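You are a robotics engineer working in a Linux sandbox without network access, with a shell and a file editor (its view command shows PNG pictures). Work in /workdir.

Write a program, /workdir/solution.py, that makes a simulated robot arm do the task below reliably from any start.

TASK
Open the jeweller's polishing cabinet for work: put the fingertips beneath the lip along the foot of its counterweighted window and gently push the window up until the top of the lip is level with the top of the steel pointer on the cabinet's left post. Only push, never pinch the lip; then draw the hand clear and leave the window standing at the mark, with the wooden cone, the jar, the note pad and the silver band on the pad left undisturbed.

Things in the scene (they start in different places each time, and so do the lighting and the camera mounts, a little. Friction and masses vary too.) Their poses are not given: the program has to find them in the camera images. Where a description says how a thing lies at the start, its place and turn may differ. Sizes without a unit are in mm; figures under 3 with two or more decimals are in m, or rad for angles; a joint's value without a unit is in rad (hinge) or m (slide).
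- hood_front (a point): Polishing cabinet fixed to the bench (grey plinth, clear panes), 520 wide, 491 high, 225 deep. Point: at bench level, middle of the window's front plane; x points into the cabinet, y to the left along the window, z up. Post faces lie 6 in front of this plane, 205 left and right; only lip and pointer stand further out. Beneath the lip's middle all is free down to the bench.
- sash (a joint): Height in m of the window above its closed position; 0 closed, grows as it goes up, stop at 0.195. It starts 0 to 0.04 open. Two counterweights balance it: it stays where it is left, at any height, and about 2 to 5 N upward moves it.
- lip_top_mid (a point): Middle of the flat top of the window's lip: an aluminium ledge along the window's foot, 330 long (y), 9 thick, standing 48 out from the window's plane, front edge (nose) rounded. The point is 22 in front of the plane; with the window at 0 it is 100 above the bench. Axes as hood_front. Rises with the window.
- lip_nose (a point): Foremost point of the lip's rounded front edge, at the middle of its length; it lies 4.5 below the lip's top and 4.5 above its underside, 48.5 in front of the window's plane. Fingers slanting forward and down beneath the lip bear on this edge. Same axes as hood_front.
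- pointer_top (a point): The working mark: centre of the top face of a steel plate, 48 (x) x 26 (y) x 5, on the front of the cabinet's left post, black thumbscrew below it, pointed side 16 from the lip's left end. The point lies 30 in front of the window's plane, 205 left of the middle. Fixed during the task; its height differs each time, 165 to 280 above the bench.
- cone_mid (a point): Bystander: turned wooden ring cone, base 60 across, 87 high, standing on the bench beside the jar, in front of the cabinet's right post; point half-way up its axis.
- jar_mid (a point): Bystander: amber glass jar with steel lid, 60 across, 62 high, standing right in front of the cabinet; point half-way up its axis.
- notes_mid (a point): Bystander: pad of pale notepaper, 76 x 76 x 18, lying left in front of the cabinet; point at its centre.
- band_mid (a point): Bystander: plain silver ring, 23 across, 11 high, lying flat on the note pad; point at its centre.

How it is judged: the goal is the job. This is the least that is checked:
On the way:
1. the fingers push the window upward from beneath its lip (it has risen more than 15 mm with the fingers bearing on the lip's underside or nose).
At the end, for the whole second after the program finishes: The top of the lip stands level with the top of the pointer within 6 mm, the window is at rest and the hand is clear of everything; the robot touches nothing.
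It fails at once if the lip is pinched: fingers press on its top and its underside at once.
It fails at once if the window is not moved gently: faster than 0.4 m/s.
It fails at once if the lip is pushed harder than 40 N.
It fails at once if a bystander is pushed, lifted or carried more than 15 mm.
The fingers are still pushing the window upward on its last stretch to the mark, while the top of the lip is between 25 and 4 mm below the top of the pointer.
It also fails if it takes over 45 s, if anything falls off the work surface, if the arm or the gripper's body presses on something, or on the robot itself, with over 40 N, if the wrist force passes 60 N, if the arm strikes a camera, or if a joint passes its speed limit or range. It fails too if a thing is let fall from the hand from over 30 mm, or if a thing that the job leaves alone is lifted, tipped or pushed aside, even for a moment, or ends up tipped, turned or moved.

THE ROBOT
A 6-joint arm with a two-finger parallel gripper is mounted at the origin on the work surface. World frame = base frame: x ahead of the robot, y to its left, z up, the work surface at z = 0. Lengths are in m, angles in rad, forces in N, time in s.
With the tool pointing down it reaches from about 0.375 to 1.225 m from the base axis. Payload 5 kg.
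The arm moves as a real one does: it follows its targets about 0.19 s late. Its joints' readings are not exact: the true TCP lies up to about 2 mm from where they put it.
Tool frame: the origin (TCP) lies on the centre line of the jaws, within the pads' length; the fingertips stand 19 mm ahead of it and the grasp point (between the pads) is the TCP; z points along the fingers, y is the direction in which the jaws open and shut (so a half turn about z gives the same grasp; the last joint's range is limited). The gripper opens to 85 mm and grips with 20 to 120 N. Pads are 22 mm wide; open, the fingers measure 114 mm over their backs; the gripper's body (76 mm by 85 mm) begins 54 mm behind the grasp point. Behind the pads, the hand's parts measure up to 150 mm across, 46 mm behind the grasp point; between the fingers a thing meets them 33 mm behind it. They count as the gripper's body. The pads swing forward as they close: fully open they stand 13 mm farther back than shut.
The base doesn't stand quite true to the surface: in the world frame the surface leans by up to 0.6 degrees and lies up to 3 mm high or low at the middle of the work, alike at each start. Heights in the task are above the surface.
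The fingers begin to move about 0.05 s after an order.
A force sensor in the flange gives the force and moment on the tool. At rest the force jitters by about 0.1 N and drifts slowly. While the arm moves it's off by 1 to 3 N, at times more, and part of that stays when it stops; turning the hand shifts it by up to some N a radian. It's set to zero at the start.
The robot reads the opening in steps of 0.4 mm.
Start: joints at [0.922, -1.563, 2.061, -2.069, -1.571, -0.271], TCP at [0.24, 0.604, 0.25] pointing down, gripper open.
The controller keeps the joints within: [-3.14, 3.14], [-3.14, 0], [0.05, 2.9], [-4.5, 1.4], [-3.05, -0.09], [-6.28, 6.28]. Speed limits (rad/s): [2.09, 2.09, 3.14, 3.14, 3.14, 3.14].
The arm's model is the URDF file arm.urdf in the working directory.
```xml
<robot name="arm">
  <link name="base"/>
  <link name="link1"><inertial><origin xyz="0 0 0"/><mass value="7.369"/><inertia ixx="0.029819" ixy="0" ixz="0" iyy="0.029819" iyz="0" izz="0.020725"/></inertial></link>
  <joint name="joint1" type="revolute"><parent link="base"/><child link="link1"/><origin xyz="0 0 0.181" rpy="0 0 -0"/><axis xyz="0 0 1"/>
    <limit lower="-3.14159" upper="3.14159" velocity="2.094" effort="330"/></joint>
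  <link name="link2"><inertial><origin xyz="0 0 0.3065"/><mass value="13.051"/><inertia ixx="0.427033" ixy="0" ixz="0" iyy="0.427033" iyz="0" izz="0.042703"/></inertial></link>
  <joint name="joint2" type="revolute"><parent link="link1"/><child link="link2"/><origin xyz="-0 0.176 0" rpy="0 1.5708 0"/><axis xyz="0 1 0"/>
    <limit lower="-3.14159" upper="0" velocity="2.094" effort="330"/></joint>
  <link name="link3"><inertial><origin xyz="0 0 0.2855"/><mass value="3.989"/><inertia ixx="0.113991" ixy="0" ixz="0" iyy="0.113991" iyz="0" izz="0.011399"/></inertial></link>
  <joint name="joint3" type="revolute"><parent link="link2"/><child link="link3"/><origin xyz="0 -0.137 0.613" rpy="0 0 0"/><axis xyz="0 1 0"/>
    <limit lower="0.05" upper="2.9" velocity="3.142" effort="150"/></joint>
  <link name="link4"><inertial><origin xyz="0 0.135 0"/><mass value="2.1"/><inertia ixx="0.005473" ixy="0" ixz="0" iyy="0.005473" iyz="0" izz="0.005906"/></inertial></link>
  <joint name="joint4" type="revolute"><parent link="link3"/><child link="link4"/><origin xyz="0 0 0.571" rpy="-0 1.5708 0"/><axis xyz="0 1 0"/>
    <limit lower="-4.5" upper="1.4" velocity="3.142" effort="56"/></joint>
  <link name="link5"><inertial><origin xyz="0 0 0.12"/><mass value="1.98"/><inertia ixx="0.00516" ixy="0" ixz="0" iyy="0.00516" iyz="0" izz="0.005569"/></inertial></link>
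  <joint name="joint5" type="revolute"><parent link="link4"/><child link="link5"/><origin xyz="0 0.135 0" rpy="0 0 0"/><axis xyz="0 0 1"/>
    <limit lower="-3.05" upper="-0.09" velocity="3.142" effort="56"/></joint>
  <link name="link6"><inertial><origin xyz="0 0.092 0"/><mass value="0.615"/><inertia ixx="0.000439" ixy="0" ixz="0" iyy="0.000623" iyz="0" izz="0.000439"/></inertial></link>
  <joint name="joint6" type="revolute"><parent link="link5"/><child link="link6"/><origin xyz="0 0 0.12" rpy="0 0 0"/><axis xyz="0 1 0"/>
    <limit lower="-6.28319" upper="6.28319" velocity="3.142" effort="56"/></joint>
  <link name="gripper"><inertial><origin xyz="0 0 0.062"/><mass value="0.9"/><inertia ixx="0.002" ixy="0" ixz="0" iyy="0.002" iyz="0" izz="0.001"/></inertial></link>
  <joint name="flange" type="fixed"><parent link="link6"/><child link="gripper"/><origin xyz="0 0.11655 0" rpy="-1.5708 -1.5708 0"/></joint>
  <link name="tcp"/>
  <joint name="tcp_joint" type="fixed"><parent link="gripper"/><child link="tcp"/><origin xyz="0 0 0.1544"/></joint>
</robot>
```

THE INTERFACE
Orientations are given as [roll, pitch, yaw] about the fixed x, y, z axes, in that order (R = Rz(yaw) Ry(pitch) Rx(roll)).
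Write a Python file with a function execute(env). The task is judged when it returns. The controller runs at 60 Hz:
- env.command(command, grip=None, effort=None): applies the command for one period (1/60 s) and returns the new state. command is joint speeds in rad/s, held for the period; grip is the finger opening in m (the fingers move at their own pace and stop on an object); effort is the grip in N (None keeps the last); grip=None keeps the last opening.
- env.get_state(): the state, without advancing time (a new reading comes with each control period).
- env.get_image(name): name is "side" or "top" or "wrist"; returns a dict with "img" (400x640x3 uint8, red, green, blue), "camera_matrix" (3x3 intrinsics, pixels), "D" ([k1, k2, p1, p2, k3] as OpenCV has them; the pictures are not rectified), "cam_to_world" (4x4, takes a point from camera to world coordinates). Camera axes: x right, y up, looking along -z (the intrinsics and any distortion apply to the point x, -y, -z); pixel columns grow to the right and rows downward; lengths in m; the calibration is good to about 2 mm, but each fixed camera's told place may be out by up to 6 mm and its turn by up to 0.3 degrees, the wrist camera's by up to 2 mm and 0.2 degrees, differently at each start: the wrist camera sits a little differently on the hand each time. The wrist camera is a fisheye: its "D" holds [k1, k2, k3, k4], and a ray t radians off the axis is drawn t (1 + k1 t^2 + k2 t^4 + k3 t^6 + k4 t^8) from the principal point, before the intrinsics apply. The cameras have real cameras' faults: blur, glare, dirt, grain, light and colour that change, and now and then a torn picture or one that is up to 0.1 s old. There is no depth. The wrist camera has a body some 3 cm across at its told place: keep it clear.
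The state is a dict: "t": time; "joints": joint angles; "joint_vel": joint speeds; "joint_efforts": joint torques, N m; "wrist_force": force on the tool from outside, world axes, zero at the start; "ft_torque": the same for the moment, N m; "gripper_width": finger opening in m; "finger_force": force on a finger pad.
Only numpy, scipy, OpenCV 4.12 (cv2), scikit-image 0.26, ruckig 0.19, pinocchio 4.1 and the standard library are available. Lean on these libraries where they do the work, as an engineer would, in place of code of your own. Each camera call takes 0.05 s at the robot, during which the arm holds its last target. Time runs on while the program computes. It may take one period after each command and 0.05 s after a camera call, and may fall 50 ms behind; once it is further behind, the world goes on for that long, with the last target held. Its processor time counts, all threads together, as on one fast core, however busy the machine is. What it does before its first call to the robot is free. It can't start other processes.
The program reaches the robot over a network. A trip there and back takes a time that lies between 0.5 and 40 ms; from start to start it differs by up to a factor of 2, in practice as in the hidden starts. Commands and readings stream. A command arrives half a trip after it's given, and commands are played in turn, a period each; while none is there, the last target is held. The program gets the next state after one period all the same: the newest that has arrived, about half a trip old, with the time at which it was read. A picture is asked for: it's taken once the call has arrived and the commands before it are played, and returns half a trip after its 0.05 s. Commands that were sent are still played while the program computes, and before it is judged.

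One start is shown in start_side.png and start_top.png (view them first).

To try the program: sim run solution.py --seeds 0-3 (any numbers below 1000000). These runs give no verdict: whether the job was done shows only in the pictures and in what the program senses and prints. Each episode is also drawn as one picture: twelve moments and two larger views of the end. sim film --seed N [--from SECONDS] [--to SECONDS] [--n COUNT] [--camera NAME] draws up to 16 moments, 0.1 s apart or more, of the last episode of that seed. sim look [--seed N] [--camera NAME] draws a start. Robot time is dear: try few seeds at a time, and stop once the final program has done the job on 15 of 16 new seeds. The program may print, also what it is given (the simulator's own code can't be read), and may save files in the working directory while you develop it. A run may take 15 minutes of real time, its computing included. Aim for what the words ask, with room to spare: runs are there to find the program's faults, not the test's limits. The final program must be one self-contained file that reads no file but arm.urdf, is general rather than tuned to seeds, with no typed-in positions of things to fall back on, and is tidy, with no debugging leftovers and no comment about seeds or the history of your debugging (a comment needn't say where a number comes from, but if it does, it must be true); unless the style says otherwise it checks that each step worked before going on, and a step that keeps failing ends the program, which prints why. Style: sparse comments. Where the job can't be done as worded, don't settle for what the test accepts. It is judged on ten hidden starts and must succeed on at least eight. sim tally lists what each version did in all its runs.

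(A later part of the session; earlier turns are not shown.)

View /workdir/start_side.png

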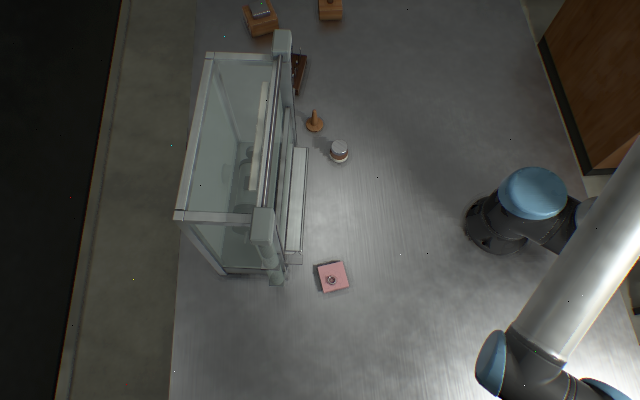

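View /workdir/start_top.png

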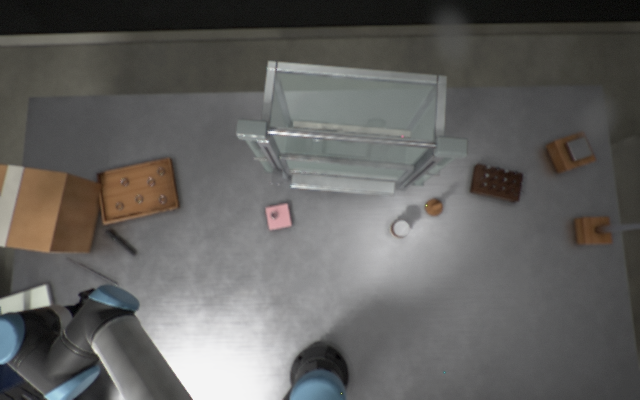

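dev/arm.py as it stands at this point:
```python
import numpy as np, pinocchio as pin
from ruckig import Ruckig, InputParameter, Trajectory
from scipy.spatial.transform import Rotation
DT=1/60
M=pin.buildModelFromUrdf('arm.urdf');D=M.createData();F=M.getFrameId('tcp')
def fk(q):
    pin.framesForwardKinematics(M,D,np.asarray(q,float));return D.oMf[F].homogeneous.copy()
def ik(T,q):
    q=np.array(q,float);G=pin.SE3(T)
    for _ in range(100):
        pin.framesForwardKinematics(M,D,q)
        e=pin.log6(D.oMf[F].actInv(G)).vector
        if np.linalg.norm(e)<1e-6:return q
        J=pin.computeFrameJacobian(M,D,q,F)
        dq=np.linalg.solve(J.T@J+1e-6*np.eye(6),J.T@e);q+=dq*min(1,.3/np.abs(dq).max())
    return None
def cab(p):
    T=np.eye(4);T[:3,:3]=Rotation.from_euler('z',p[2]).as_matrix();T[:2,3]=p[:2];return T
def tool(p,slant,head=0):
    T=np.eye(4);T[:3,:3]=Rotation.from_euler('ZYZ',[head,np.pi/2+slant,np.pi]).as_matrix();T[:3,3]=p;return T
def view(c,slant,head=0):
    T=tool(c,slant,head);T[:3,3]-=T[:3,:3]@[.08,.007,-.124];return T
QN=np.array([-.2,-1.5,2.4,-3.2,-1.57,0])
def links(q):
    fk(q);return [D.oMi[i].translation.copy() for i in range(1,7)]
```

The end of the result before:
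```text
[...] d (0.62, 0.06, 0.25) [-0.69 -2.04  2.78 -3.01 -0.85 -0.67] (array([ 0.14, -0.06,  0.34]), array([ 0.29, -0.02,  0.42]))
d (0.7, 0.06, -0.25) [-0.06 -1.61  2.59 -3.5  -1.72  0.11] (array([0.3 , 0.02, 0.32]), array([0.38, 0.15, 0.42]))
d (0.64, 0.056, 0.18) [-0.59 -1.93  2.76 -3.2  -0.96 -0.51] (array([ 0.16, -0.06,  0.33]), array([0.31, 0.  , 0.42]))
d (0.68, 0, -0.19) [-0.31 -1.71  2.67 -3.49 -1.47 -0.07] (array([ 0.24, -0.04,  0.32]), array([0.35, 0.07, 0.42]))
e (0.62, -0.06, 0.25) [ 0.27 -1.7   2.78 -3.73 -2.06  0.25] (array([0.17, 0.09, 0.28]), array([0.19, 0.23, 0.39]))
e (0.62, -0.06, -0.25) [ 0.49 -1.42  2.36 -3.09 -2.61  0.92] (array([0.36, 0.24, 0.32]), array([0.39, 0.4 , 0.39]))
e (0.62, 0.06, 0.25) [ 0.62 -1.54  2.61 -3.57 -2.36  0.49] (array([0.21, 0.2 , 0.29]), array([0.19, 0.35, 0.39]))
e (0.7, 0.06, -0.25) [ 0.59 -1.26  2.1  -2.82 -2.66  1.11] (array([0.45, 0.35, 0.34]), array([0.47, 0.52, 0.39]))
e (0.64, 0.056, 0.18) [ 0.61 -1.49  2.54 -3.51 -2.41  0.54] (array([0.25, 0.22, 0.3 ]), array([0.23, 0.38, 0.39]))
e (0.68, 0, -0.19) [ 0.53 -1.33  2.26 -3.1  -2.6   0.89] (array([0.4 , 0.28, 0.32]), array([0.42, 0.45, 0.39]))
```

```bash
cd /workdir; cat > dev/probe1.py <<'E'
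import pickle,time
exec(open('dev/arm.py').read())
r=np.radians
class Arm:
    def __init__(s,env):
        s.env=env;s.st=env.get_state();s.q=np.array(s.st['joints']);s.log=[];s.grip=0.085
    def step(s,q):
        s.st=s.env.command((q-s.q)/DT,grip=s.grip);s.q=np.array(q);s.log.append((s.q,s.st))
    def wait(s,t):
        for _ in range(int(t/DT)):s.step(s.q)
    def prof(s,a,b,v,acc):
        n=len(a);i=InputParameter(n);i.current_position=list(a);i.target_position=list(b)
        i.max_velocity=[v]*n;i.max_acceleration=[acc]*n;i.max_jerk=[acc*8]*n
        t=Trajectory(n);Ruckig(n).calculate(i,t)
        return [np.array(t.at_time(min(x,t.duration))[0]) for x in np.arange(DT,t.duration+DT,DT)]
    def movej(s,q):
        for x in s.prof(s.q,q,1.0,2.0):s.step(x)
    def movel(s,T,v=.15,a=.4):
        A=pin.SE3(fk(s.q));B=pin.SE3(T);L=np.linalg.norm(A.translation-B.translation)
        for x in s.prof([0],[L],v,a):s.step(ik(pin.SE3.Interpolate(A,B,x[0]/L).homogeneous,s.q))
def execute(env):
    A=Arm(env);o={'fixed':{n:env.get_image(n) for n in('top','side')},'v':[]}
    seed=0 if o['fixed']['top']['cam_to_world'][0][3]>.37 else 1
    C=cab([(.679,.003,-.1876),(.6416,.056,.1786)][seed]);o['C']=C
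    def shot(k):
        A.wait(.5);o['v'].append((k,env.get_image('wrist'),env.get_state()))
    A.grip=0
    A.movej(ik(C@view([-.22,.36,.48],r(35),r(-25)),QN));shot('far')
    for k,v in {'e':view([-.2,.3,.4],r(25),r(-25)),'b':view([-.2,.22,.36],r(20),r(-10)),'a':view([-.2,.12,.45],r(35)),'d':view([-.18,0,.4],r(45))}.items():
        A.movej(ik(C@v,A.q));shot(k)
    S=r(45)
    A.movel(C@tool([-.10,0,.065],S));shot('pre')
    A.movel(C@tool([-.04,0,.065],S));shot('in')
    A.movel(C@tool([-.04,0,.135],S),.015);shot('p1')
    A.movel(C@tool([-.04,0,.165],S),.04);shot('p2')
    A.movel(C@tool([-.05,0,.155],S),.04)
    A.movel(C@tool([-.11,0,.155],S));shot('out')
    A.movel(C@tool([-.12,0,.3],S))
    A.movej(ik(C@view([-.2,.22,.36],r(20),r(-10)),A.q));shot('b2')
    o['log']=A.log
    pickle.dump(o,open('data/p1_%d.pkl'%seed,'wb'))
E
sim run dev/probe1.py --seeds 0-1
```

```text
seed 0: ran (27.58 s, 0.05 s of it while the program computed)
  peaks (forces smoothed over 0.04 s; joint_speed as a share of its limit): {'wrist_N': 3.84, 'joint_speed': 0.34}
seed 1: ran (28.1 s)
  peaks (forces smoothed over 0.04 s; joint_speed as a share of its limit): {'wrist_N': 4.13, 'joint_speed': 0.36}
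seed 0 drawn, picture: /workdir/pics/film_4_0.png
seed 1 drawn, picture: /workdir/pics/film_4_1.png
2 run
```

```bash
cd /workdir; cat > dev/m.py <<'E'
import pickle,cv2,numpy as np
for s in (0,1):
    o=pickle.load(open(f'data/p1_{s}.pkl','rb'))
    L=[cv2.putText(im['img'][...,::-1].copy(),k,(5,20),0,.7,(0,255,255),2) for k,im,st in o['v']];L+=[L[0]*0]*(12-len(L))
    cv2.imwrite(f'pics/m{s}.png',np.vstack([np.hstack(L[i:i+3]) for i in range(0,12,3)]))
E
python dev/m.py; python -c "import matplotlib"
```

View /workdir/pics/film_4_0.png

View /workdir/pics/m0.png

View /workdir/pics/m1.png

```text
Traceback (most recent call last):
  File "<string>", line 1, in <module>
    import matplotlib
ModuleNotFoundError: No module named 'matplotlib'
```

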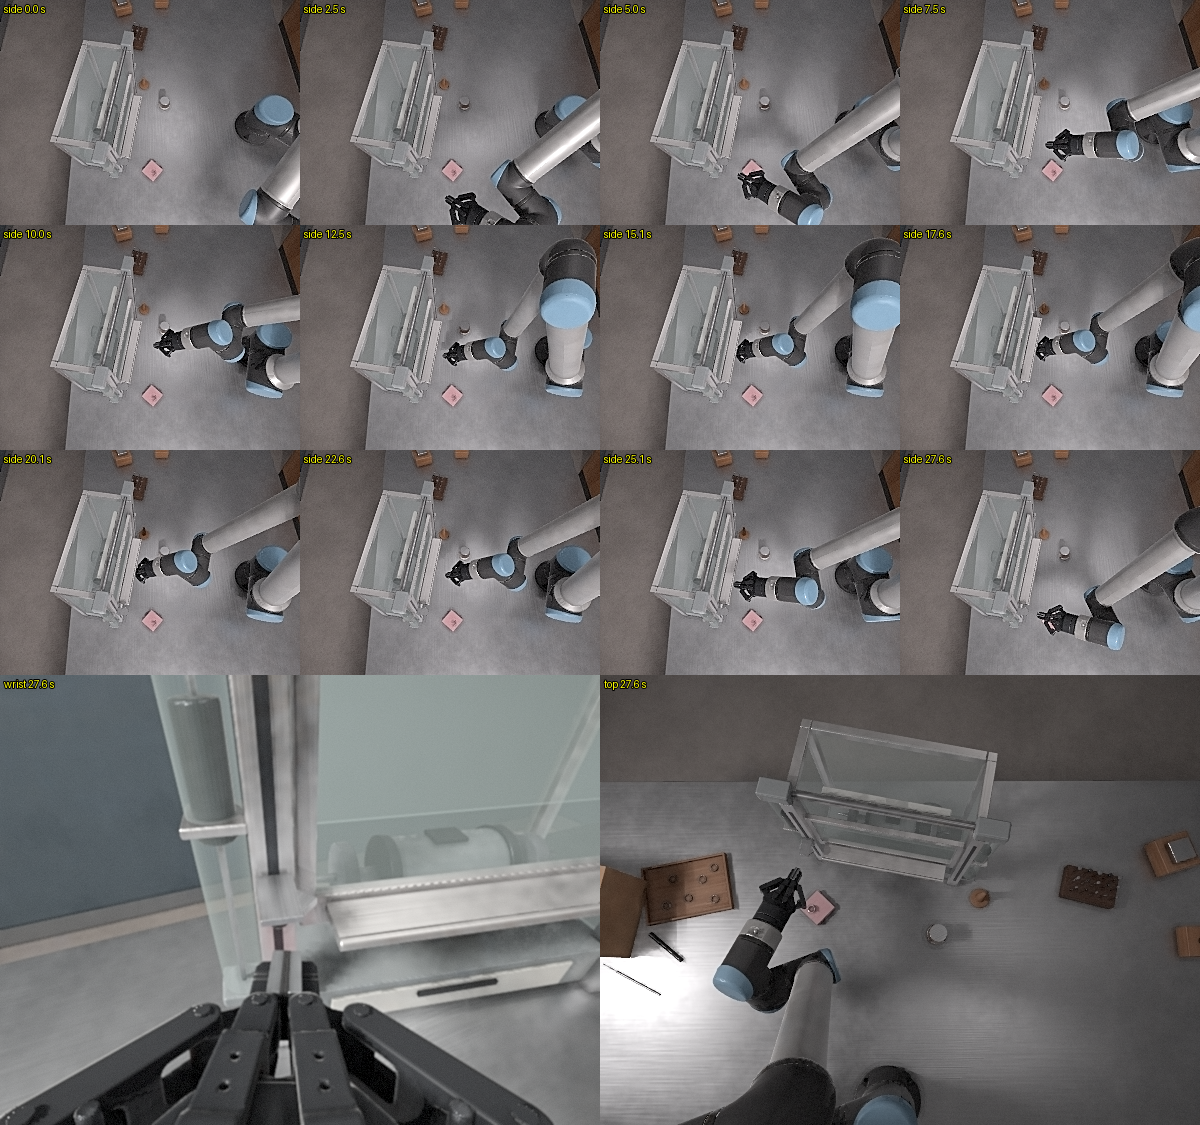

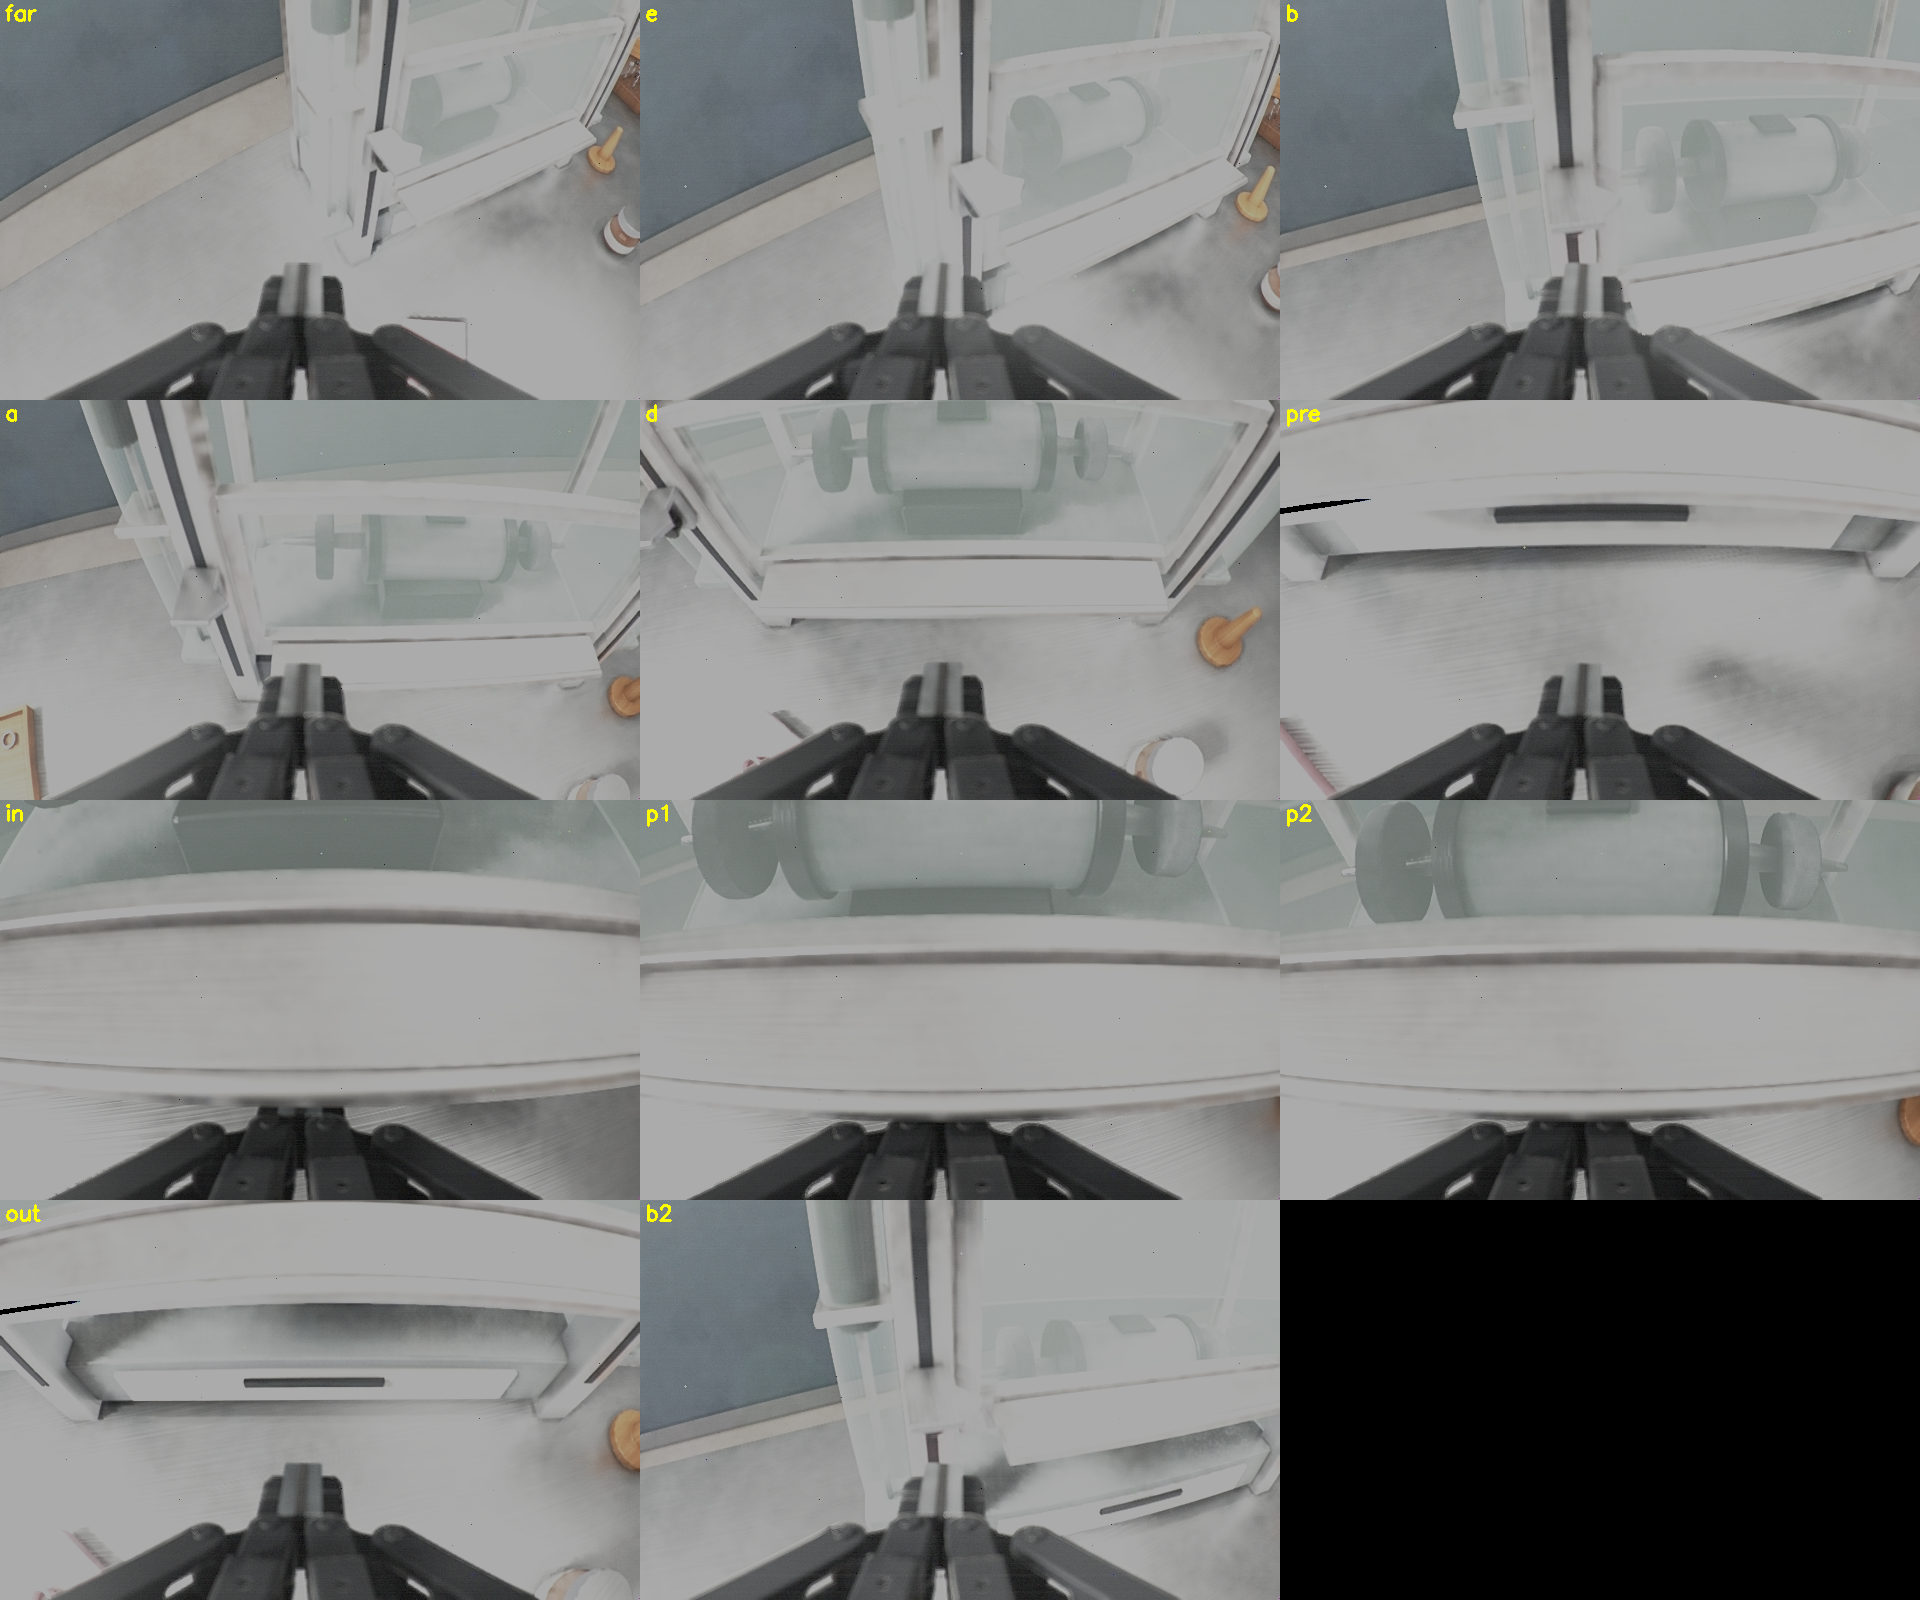

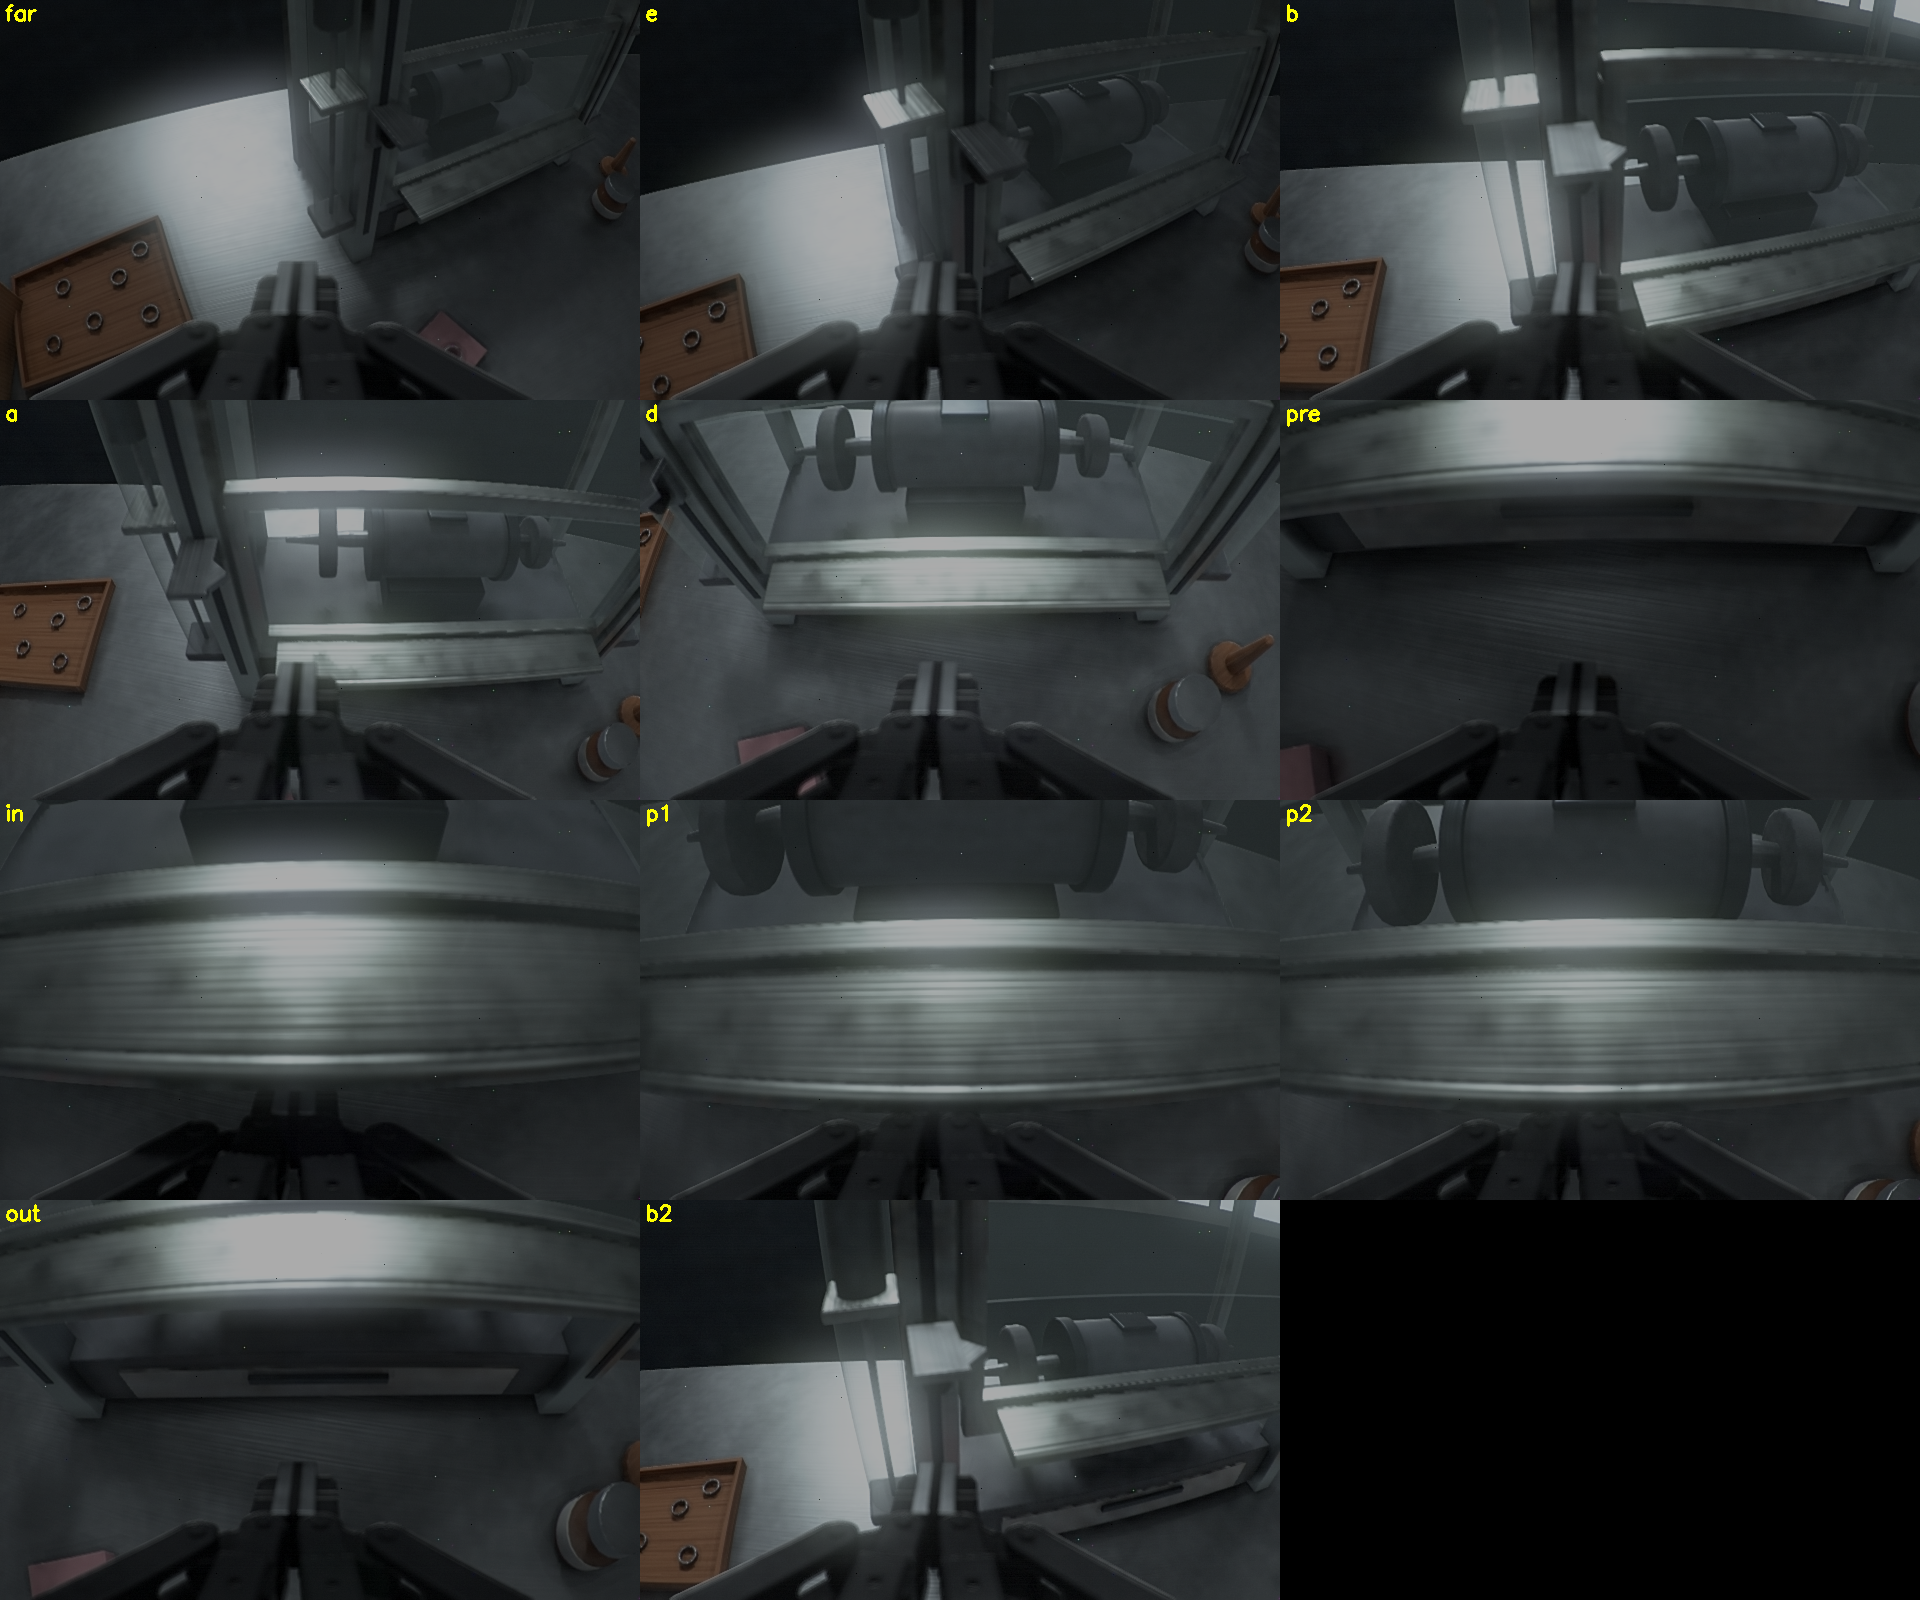

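```bash
cd /workdir; cat > dev/f.py <<'E'
import sys;sys.path.insert(0,'dev')
from arm import *
import pickle,cv2
np.set_printoptions(precision=2,suppress=True,linewidth=200)
rows=[]
for s in (0,1):
    o=pickle.load(open(f'data/p1_{s}.pkl','rb'));C=o['C'];Ci=np.linalg.inv(C)
    t0=[st['t'] for k,im,st in o['v'] if k=='in'][0];t1=[st['t'] for k,im,st in o['v'] if k=='out'][0]
    for q,st in o['log'][::8]:
        if t0-.5<st['t']<t1-1:print(round(st['t'],2),(Ci@fk(q))[:3,3]*1e3,(Ci@fk(st['joints']))[:3,3]*1e3,C[:3,:3].T@st['wrist_force'],round(st['finger_force'],1))
    L=[]
    for k,im,st in o['v']:
        if k in('e','b','a','b2'):
            c={'e':(340,190),'b':(310,180),'a':(210,190),'b2':(320,180)}[k]
            g=im['img'][c[1]-100:c[1]+100,c[0]-70:c[0]+90].astype(float);lo,hi=np.percentile(g,[1,99.5]);g=np.clip((g-lo)/(hi-lo),0,1)**(2.5 if s==0 else .6)
            L.append(cv2.resize((g*255).astype(np.uint8),None,fx=3,fy=3,interpolation=cv2.INTER_CUBIC))
    rows.append(np.hstack(L))
cv2.imwrite('pics/c.png',np.vstack(rows)[...,::-1])
E
python dev/f.py
```

View /workdir/pics/c.png

```text
13.18 [-40.  -0.  65.] [-41.62  -0.02  65.04] [ 7.76 -8.32  7.73] 0.0
13.31 [-40.  -0.  65.] [-40.4   -0.    65.04] [ 7.62 -9.06  7.23] 0.0
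13.44 [-40.  -0.  65.] [-40.09   0.    65.01] [ 6.85 -8.74  7.46] 0.0
13.65 [-40.     0.    65.02] [-40.01   0.01  65.  ] [ 6.94 -8.75  7.44] 0.0
13.78 [-40.     0.    66.47] [-40.     0.    65.05] [ 6.98 -8.72  7.55] 0.0
13.92 [-40.     0.    68.47] [-40.     0.01  65.85] [ 6.64 -8.94  7.44] 0.0
14.05 [-40.     0.    70.47] [-40.   -0.   67.5] [ 6.81 -7.99  7.39] 0.0
14.18 [-40.     0.    72.47] [-40.     0.    69.41] [ 7.38 -8.37  7.75] 0.0
14.32 [-40.     0.    74.47] [-39.99  -0.01  71.39] [ 7.18 -8.46  7.63] 0.0
14.45 [-40.     0.    76.47] [-39.99   0.    73.39] [ 7.67 -8.85  7.12] 0.0
14.58 [-40.     0.    78.47] [-39.99   0.    75.39] [ 7.87 -8.68  6.66] 0.0
14.72 [-40.     0.    80.47] [-39.99   0.    77.39] [ 7.72 -8.81  6.88] 0.0
14.85 [-40.     0.    82.47] [-39.99   0.    79.39] [ 7.78 -8.77  6.86] 0.0
14.98 [-40.     0.    84.47] [-39.99   0.    81.38] [ 7.52 -8.45  6.76] 0.0
15.12 [-40.     0.    86.47] [-39.98   0.    83.39] [ 7.5  -8.59  7.56] 0.0
15.25 [-40.     0.    88.47] [-39.99   0.01  85.39] [ 7.81 -8.56  7.56] 0.0
15.38 [-40.     0.    90.47] [-40.26   0.03  87.08] [ 5.94 -9.48  4.16] 0.0
15.52 [-40.     0.    92.47] [-40.28   0.04  89.07] [ 5.55 -9.16  4.32] 0.0
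15.65 [-40.     0.    94.47] [-40.27   0.04  91.07] [ 7.38 -8.83  3.86] 0.0
15.78 [-40.     0.    96.47] [-40.28   0.06  93.06] [ 6.83 -7.76  4.11] 0.0
15.92 [-40.     0.    98.47] [-40.28   0.04  95.06] [ 6.14 -7.72  3.82] 0.0
16.05 [-40.     0.   100.47] [-40.28   0.04  97.06] [ 6.19 -8.22  4.29] 0.0
16.18 [-40.     0.   102.47] [-40.28   0.05  99.06] [ 6.19 -8.23  4.38] 0.0
16.32 [-40.     0.   104.47] [-40.29   0.04 101.05] [ 5.84 -8.15  4.61] 0.0
16.45 [-40.     0.   106.47] [-40.27   0.05 103.07] [ 5.92 -8.42  4.22] 0.0
16.58 [-40.     0.   108.47] [-40.28   0.06 105.05] [ 6.15 -8.07  4.25] 0.0
16.72 [-40.     0.   110.47] [-40.29   0.04 107.05] [ 5.74 -7.35  3.9 ] 0.0
16.85 [-40.     0.   112.47] [-40.29   0.05 109.04] [ 6.4  -7.99  4.38] 0.0
16.98 [-40.     0.   114.47] [-40.29   0.05 111.05] [ 6.84 -8.47  4.41] 0.0
17.12 [-40.     0.   116.47] [-40.28   0.05 113.05] [ 6.29 -8.13  5.35] 0.0
17.25 [-40.     0.   118.47] [-40.29   0.05 115.05] [ 5.86 -8.45  4.43] 0.0
17.38 [-40.     0.   120.47] [-40.28   0.05 117.04] [ 6.54 -9.1   3.95] 0.0
17.52 [-40.     0.   122.47] [-40.29   0.05 119.03] [ 6.05 -9.13  3.36] 0.0
17.65 [-40.     0.   124.47] [-40.28   0.05 121.05] [ 5.77 -8.71  2.98] 0.0
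17.78 [-40.     0.   126.47] [-40.28   0.05 123.04] [ 5.48 -8.21  4.06] 0.0
17.92 [-40.     0.   128.47] [-40.28   0.05 125.04] [ 6.18 -7.53  3.93] 0.0
18.05 [-40.     0.   130.47] [-40.28   0.05 127.03] [ 6.62 -7.93  4.93] 0.0
18.18 [-40.     0.   132.47] [-40.29   0.05 129.02] [ 6.27 -8.51  3.72] 0.0
18.32 [-40.     0.   134.45] [-40.29   0.05 131.03] [ 6.63 -8.7   4.19] 0.0
18.45 [-40.   0. 135.] [-40.28   0.05 132.98] [ 6.03 -8.79  4.87] 0.0
18.58 [-40.   0. 135.] [-40.28   0.06 134.18] [ 6.45 -8.39  5.2 ] 0.0
18.72 [-40.   0. 135.] [-40.28   0.05 134.55] [ 6.34 -8.49  4.73] 0.0
18.85 [-40.   0. 135.] [-40.28   0.05 134.63] [ 6.49 -8.48  4.66] 0.0
19.06 [-40.     0.   135.07] [-40.28   0.05 134.66] [ 6.37 -8.58  4.78] 0.0
19.19 [-40.    0.  137.9] [-40.29   0.04 134.72] [ 6.01 -8.59  4.32] 0.0
19.32 [-40.     0.   143.19] [-40.34   0.03 136.29] [ 5.99 -8.86  3.28] 0.0
19.46 [-40.     0.   148.53] [-40.32   0.05 140.3 ] [ 5.72 -7.92  4.01] 0.0
19.59 [-40.     0.   153.86] [-40.31   0.07 145.31] [ 6.27 -6.69  4.09] 0.0
19.73 [-40.     0.   159.19] [-40.3    0.06 150.57] [ 5.6  -7.8   4.68] 0.0
19.86 [-40.     0.   163.99] [-40.29   0.07 155.88] [ 5.74 -8.39  3.63] 0.0
19.99 [-40.   0. 165.] [-40.28   0.08 160.86] [ 6.24 -7.5   5.35] 0.0
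20.12 [-40.   0. 165.] [-40.27   0.09 163.59] [ 5.91 -7.28  5.03] 0.0
20.26 [-40.   0. 165.] [-40.28   0.08 164.38] [ 6.31 -7.43  4.6 ] 0.0
20.39 [-40.   0. 165.] [-40.28   0.06 164.57] [ 6.36 -8.02  4.65] 0.0
20.61 [-40.01   0.   164.99] [-40.29   0.06 164.62] [ 6.5  -7.99  4.46] 0.0
20.74 [-41.62   0.   163.38] [-40.3    0.04 164.61] [ 6.62 -8.35  4.85] 0.0
20.88 [-45.32   0.   159.68] [-40.95  -0.03 164.05] [ 8.42 -8.75  7.55] 0.0
21.01 [-48.9   0.  156.1] [-43.62  -0.   161.38] [ 7.5  -8.16  7.5 ] 0.0
21.14 [-50.   0. 155.] [-46.97   0.   158.  ] [ 7.84 -7.96  7.78] 0.0
21.27 [-50.85   0.   155.  ] [-49.11   0.01 155.86] [ 7.93 -8.    8.08] 0.0
21.41 [-57.29   0.   155.  ] [-50.33  -0.01 155.23] [ 8.02 -7.49  8.35] 0.0
21.54 [-70.77   0.   155.  ] [-54.62  -0.04 155.05] [ 7.93 -8.16  7.63] 0.0
13.32 [-40.   0.  65.] [-40.99  -0.03  65.02] [-8.98  1.31 -3.91] 0.0
13.45 [-40.   0.  65.] [-40.25  -0.01  65.01] [-9.32  0.43 -3.72] 0.0
13.58 [-40.   0.  65.] [-40.06   0.01  65.01] [-9.48  0.74 -3.72] 0.0
13.79 [-40.     0.    65.31] [-40.01   0.    65.  ] [-9.01  0.99 -4.01] 0.0
13.93 [-40.     0.    67.22] [-40.01  -0.    65.2 ] [-9.31  1.08 -4.34] 0.0
14.06 [-40.     0.    69.22] [-40.    -0.01  66.41] [-9.08  0.83 -4.12] 0.0
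14.19 [-40.     0.    71.22] [-40.    -0.01  68.19] [-8.63  0.53 -3.44] 0.0
14.32 [-40.     0.    73.22] [-40.     0.    70.15] [-9.71  1.02 -4.15] 0.0
14.46 [-40.     0.    75.22] [-39.99  -0.01  72.14] [-9.85  1.38 -5.17] 0.0
14.59 [-40.     0.    77.22] [-40.    -0.01  74.14] [-9.23  1.24 -4.89] 0.0
14.72 [-40.     0.    79.22] [-39.99  -0.01  76.14] [-9.28  0.81 -4.3 ] 0.0
14.86 [-40.     0.    81.22] [-40.    -0.    78.12] [-9.23  0.97 -4.13] 0.0
14.99 [-40.     0.    83.22] [-40.    -0.01  80.14] [-9.44  0.63 -4.14] 0.0
15.12 [-40.     0.    85.22] [-40.01   0.    82.13] [-9.98 -0.07 -3.94] 0.0
15.26 [-40.     0.    87.22] [-39.99  -0.    84.14] [-9.29  0.74 -5.23] 0.0
15.39 [-40.     0.    89.22] [-40.    -0.    86.13] [-9.21  0.26 -4.5 ] 0.0
15.53 [-40.     0.    91.22] [-40.    -0.01  88.13] [-9.53  0.66 -4.63] 0.0
15.66 [-40.     0.    93.22] [-39.99  -0.01  90.14] [-9.89  0.69 -5.09] 0.0
15.79 [-40.     0.    95.22] [-40.    -0.    92.13] [-10.3    0.88  -5.37] 0.0
15.93 [-40.     0.    97.22] [-40.18   0.06  93.89] [-10.24   0.99  -8.6 ] 1.3
16.06 [-40.     0.    99.22] [-40.18   0.07  95.88] [-10.54  -0.16  -8.34] 1.3
16.19 [-40.     0.   101.22] [-40.17   0.07  97.88] [-10.09   0.34  -7.96] 1.2
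16.32 [-40.     0.   103.22] [-40.18   0.08  99.88] [-9.23  1.11 -7.84] 1.2
16.46 [-40.     0.   105.22] [-40.18   0.08 101.87] [-9.75  0.59 -8.11] 1.3
16.59 [-40.     0.   107.22] [-40.18   0.08 103.87] [-9.7   1.1  -7.84] 1.2
16.73 [-40.     0.   109.22] [-40.18   0.1  105.87] [-9.87  1.36 -7.62] 1.2
16.86 [-40.     0.   111.22] [-40.19   0.1  107.86] [-9.44  1.19 -8.2 ] 1.3
16.99 [-40.     0.   113.22] [-40.18   0.1  109.88] [-10.19   0.86  -7.55] 1.3
17.12 [-40.     0.   115.22] [-40.18   0.09 111.87] [-9.68  1.43 -7.77] 1.3
17.26 [-40.     0.   117.22] [-40.19   0.1  113.86] [-10.05   1.05  -8.12] 1.3
17.39 [-40.     0.   119.22] [-40.2    0.11 115.85] [-9.34  0.61 -8.68] 1.3
17.52 [-40.     0.   121.22] [-40.19   0.11 117.85] [-9.02  0.98 -7.92] 1.2
17.66 [-40.     0.   123.22] [-40.2    0.11 119.84] [-9.94  1.36 -8.36] 1.3
17.79 [-40.     0.   125.22] [-40.19   0.12 121.85] [-9.04  1.97 -7.94] 1.2
17.93 [-40.     0.   127.22] [-40.21   0.12 123.83] [-9.37  1.68 -7.76] 1.3
18.06 [-40.     0.   129.22] [-40.2    0.13 125.83] [-9.13  1.76 -8.02] 1.2
18.19 [-40.     0.   131.22] [-40.21   0.12 127.83] [-9.15  0.81 -7.22] 1.3
18.32 [-40.     0.   133.22] [-40.2    0.13 129.83] [-9.42  0.79 -7.49] 1.2
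18.46 [-40.     0.   134.92] [-40.2    0.13 131.83] [-10.19   0.82  -7.67] 1.3
18.59 [-40.   0. 135.] [-40.19   0.13 133.63] [-9.77  1.54 -8.02] 1.2
18.73 [-40.   0. 135.] [-40.2    0.14 134.42] [-9.36  0.86 -7.87] 1.2
18.86 [-40.   0. 135.] [-40.2    0.13 134.64] [-9.42  0.66 -7.88] 1.3
18.99 [-40.   0. 135.] [-40.21   0.13 134.69] [-9.18  0.75 -8.03] 1.2
19.2 [-40.     0.   135.53] [-40.2    0.13 134.71] [-9.36  0.62 -7.95] 1.2
19.33 [-40.     0.   139.86] [-40.24   0.14 135.03] [-9.37  0.4  -8.49] 1.4
19.47 [-40.     0.   145.19] [-40.25   0.14 137.65] [-9.69  0.32 -8.55] 1.4
19.6 [-40.     0.   150.53] [-40.23   0.15 142.19] [-9.78  1.19 -7.73] 1.3
19.73 [-40.     0.   155.86] [-40.21   0.14 147.33] [-10.38   1.19  -8.34] 1.4
19.87 [-40.     0.   161.19] [-40.22   0.16 152.6 ] [-9.46  0.91 -8.77] 1.4
20.0 [-40.     0.   164.79] [-40.22   0.16 157.9 ] [-9.74  1.68 -8.24] 1.4
20.13 [-40.   0. 165.] [-40.19   0.17 162.25] [-10.06   2.45  -7.49] 1.3
20.27 [-40.   0. 165.] [-40.19   0.16 164.05] [-9.52  1.83 -8.24] 1.3
20.4 [-40.   0. 165.] [-40.21   0.16 164.54] [-9.85  1.39 -8.46] 1.3
20.53 [-40.   0. 165.] [-40.22   0.15 164.63] [-9.61  1.37 -8.46] 1.3
20.74 [-40.22   0.   164.78] [-40.22   0.15 164.65] [-9.49  1.34 -8.31] 1.3
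20.88 [-42.97   0.   162.03] [-40.34   0.06 164.59] [-9.73  0.38 -5.86] 0.3
21.01 [-46.74   0.   158.26] [-41.8   -0.03 163.21] [-8.6   1.03 -4.08] 0.0
21.14 [-49.69   0.   155.31] [-44.9   -0.02 160.09] [-9.3   0.27 -5.19] 0.0
21.27 [-50.02   0.   155.  ] [-48.     0.01 156.97] [-9.13  1.31 -4.76] 0.0
21.41 [-52.43   0.   155.  ] [-49.51  -0.   155.51] [-9.19  0.51 -3.94] 0.0
21.54 [-61.54   0.   155.  ] [-51.38  -0.05 155.15] [-8.67  0.99 -4.  ] 0.0
21.68 [-77.17   0.   155.  ] [-57.66  -0.1  155.07] [-8.67  0.57 -3.83] 0.0
```

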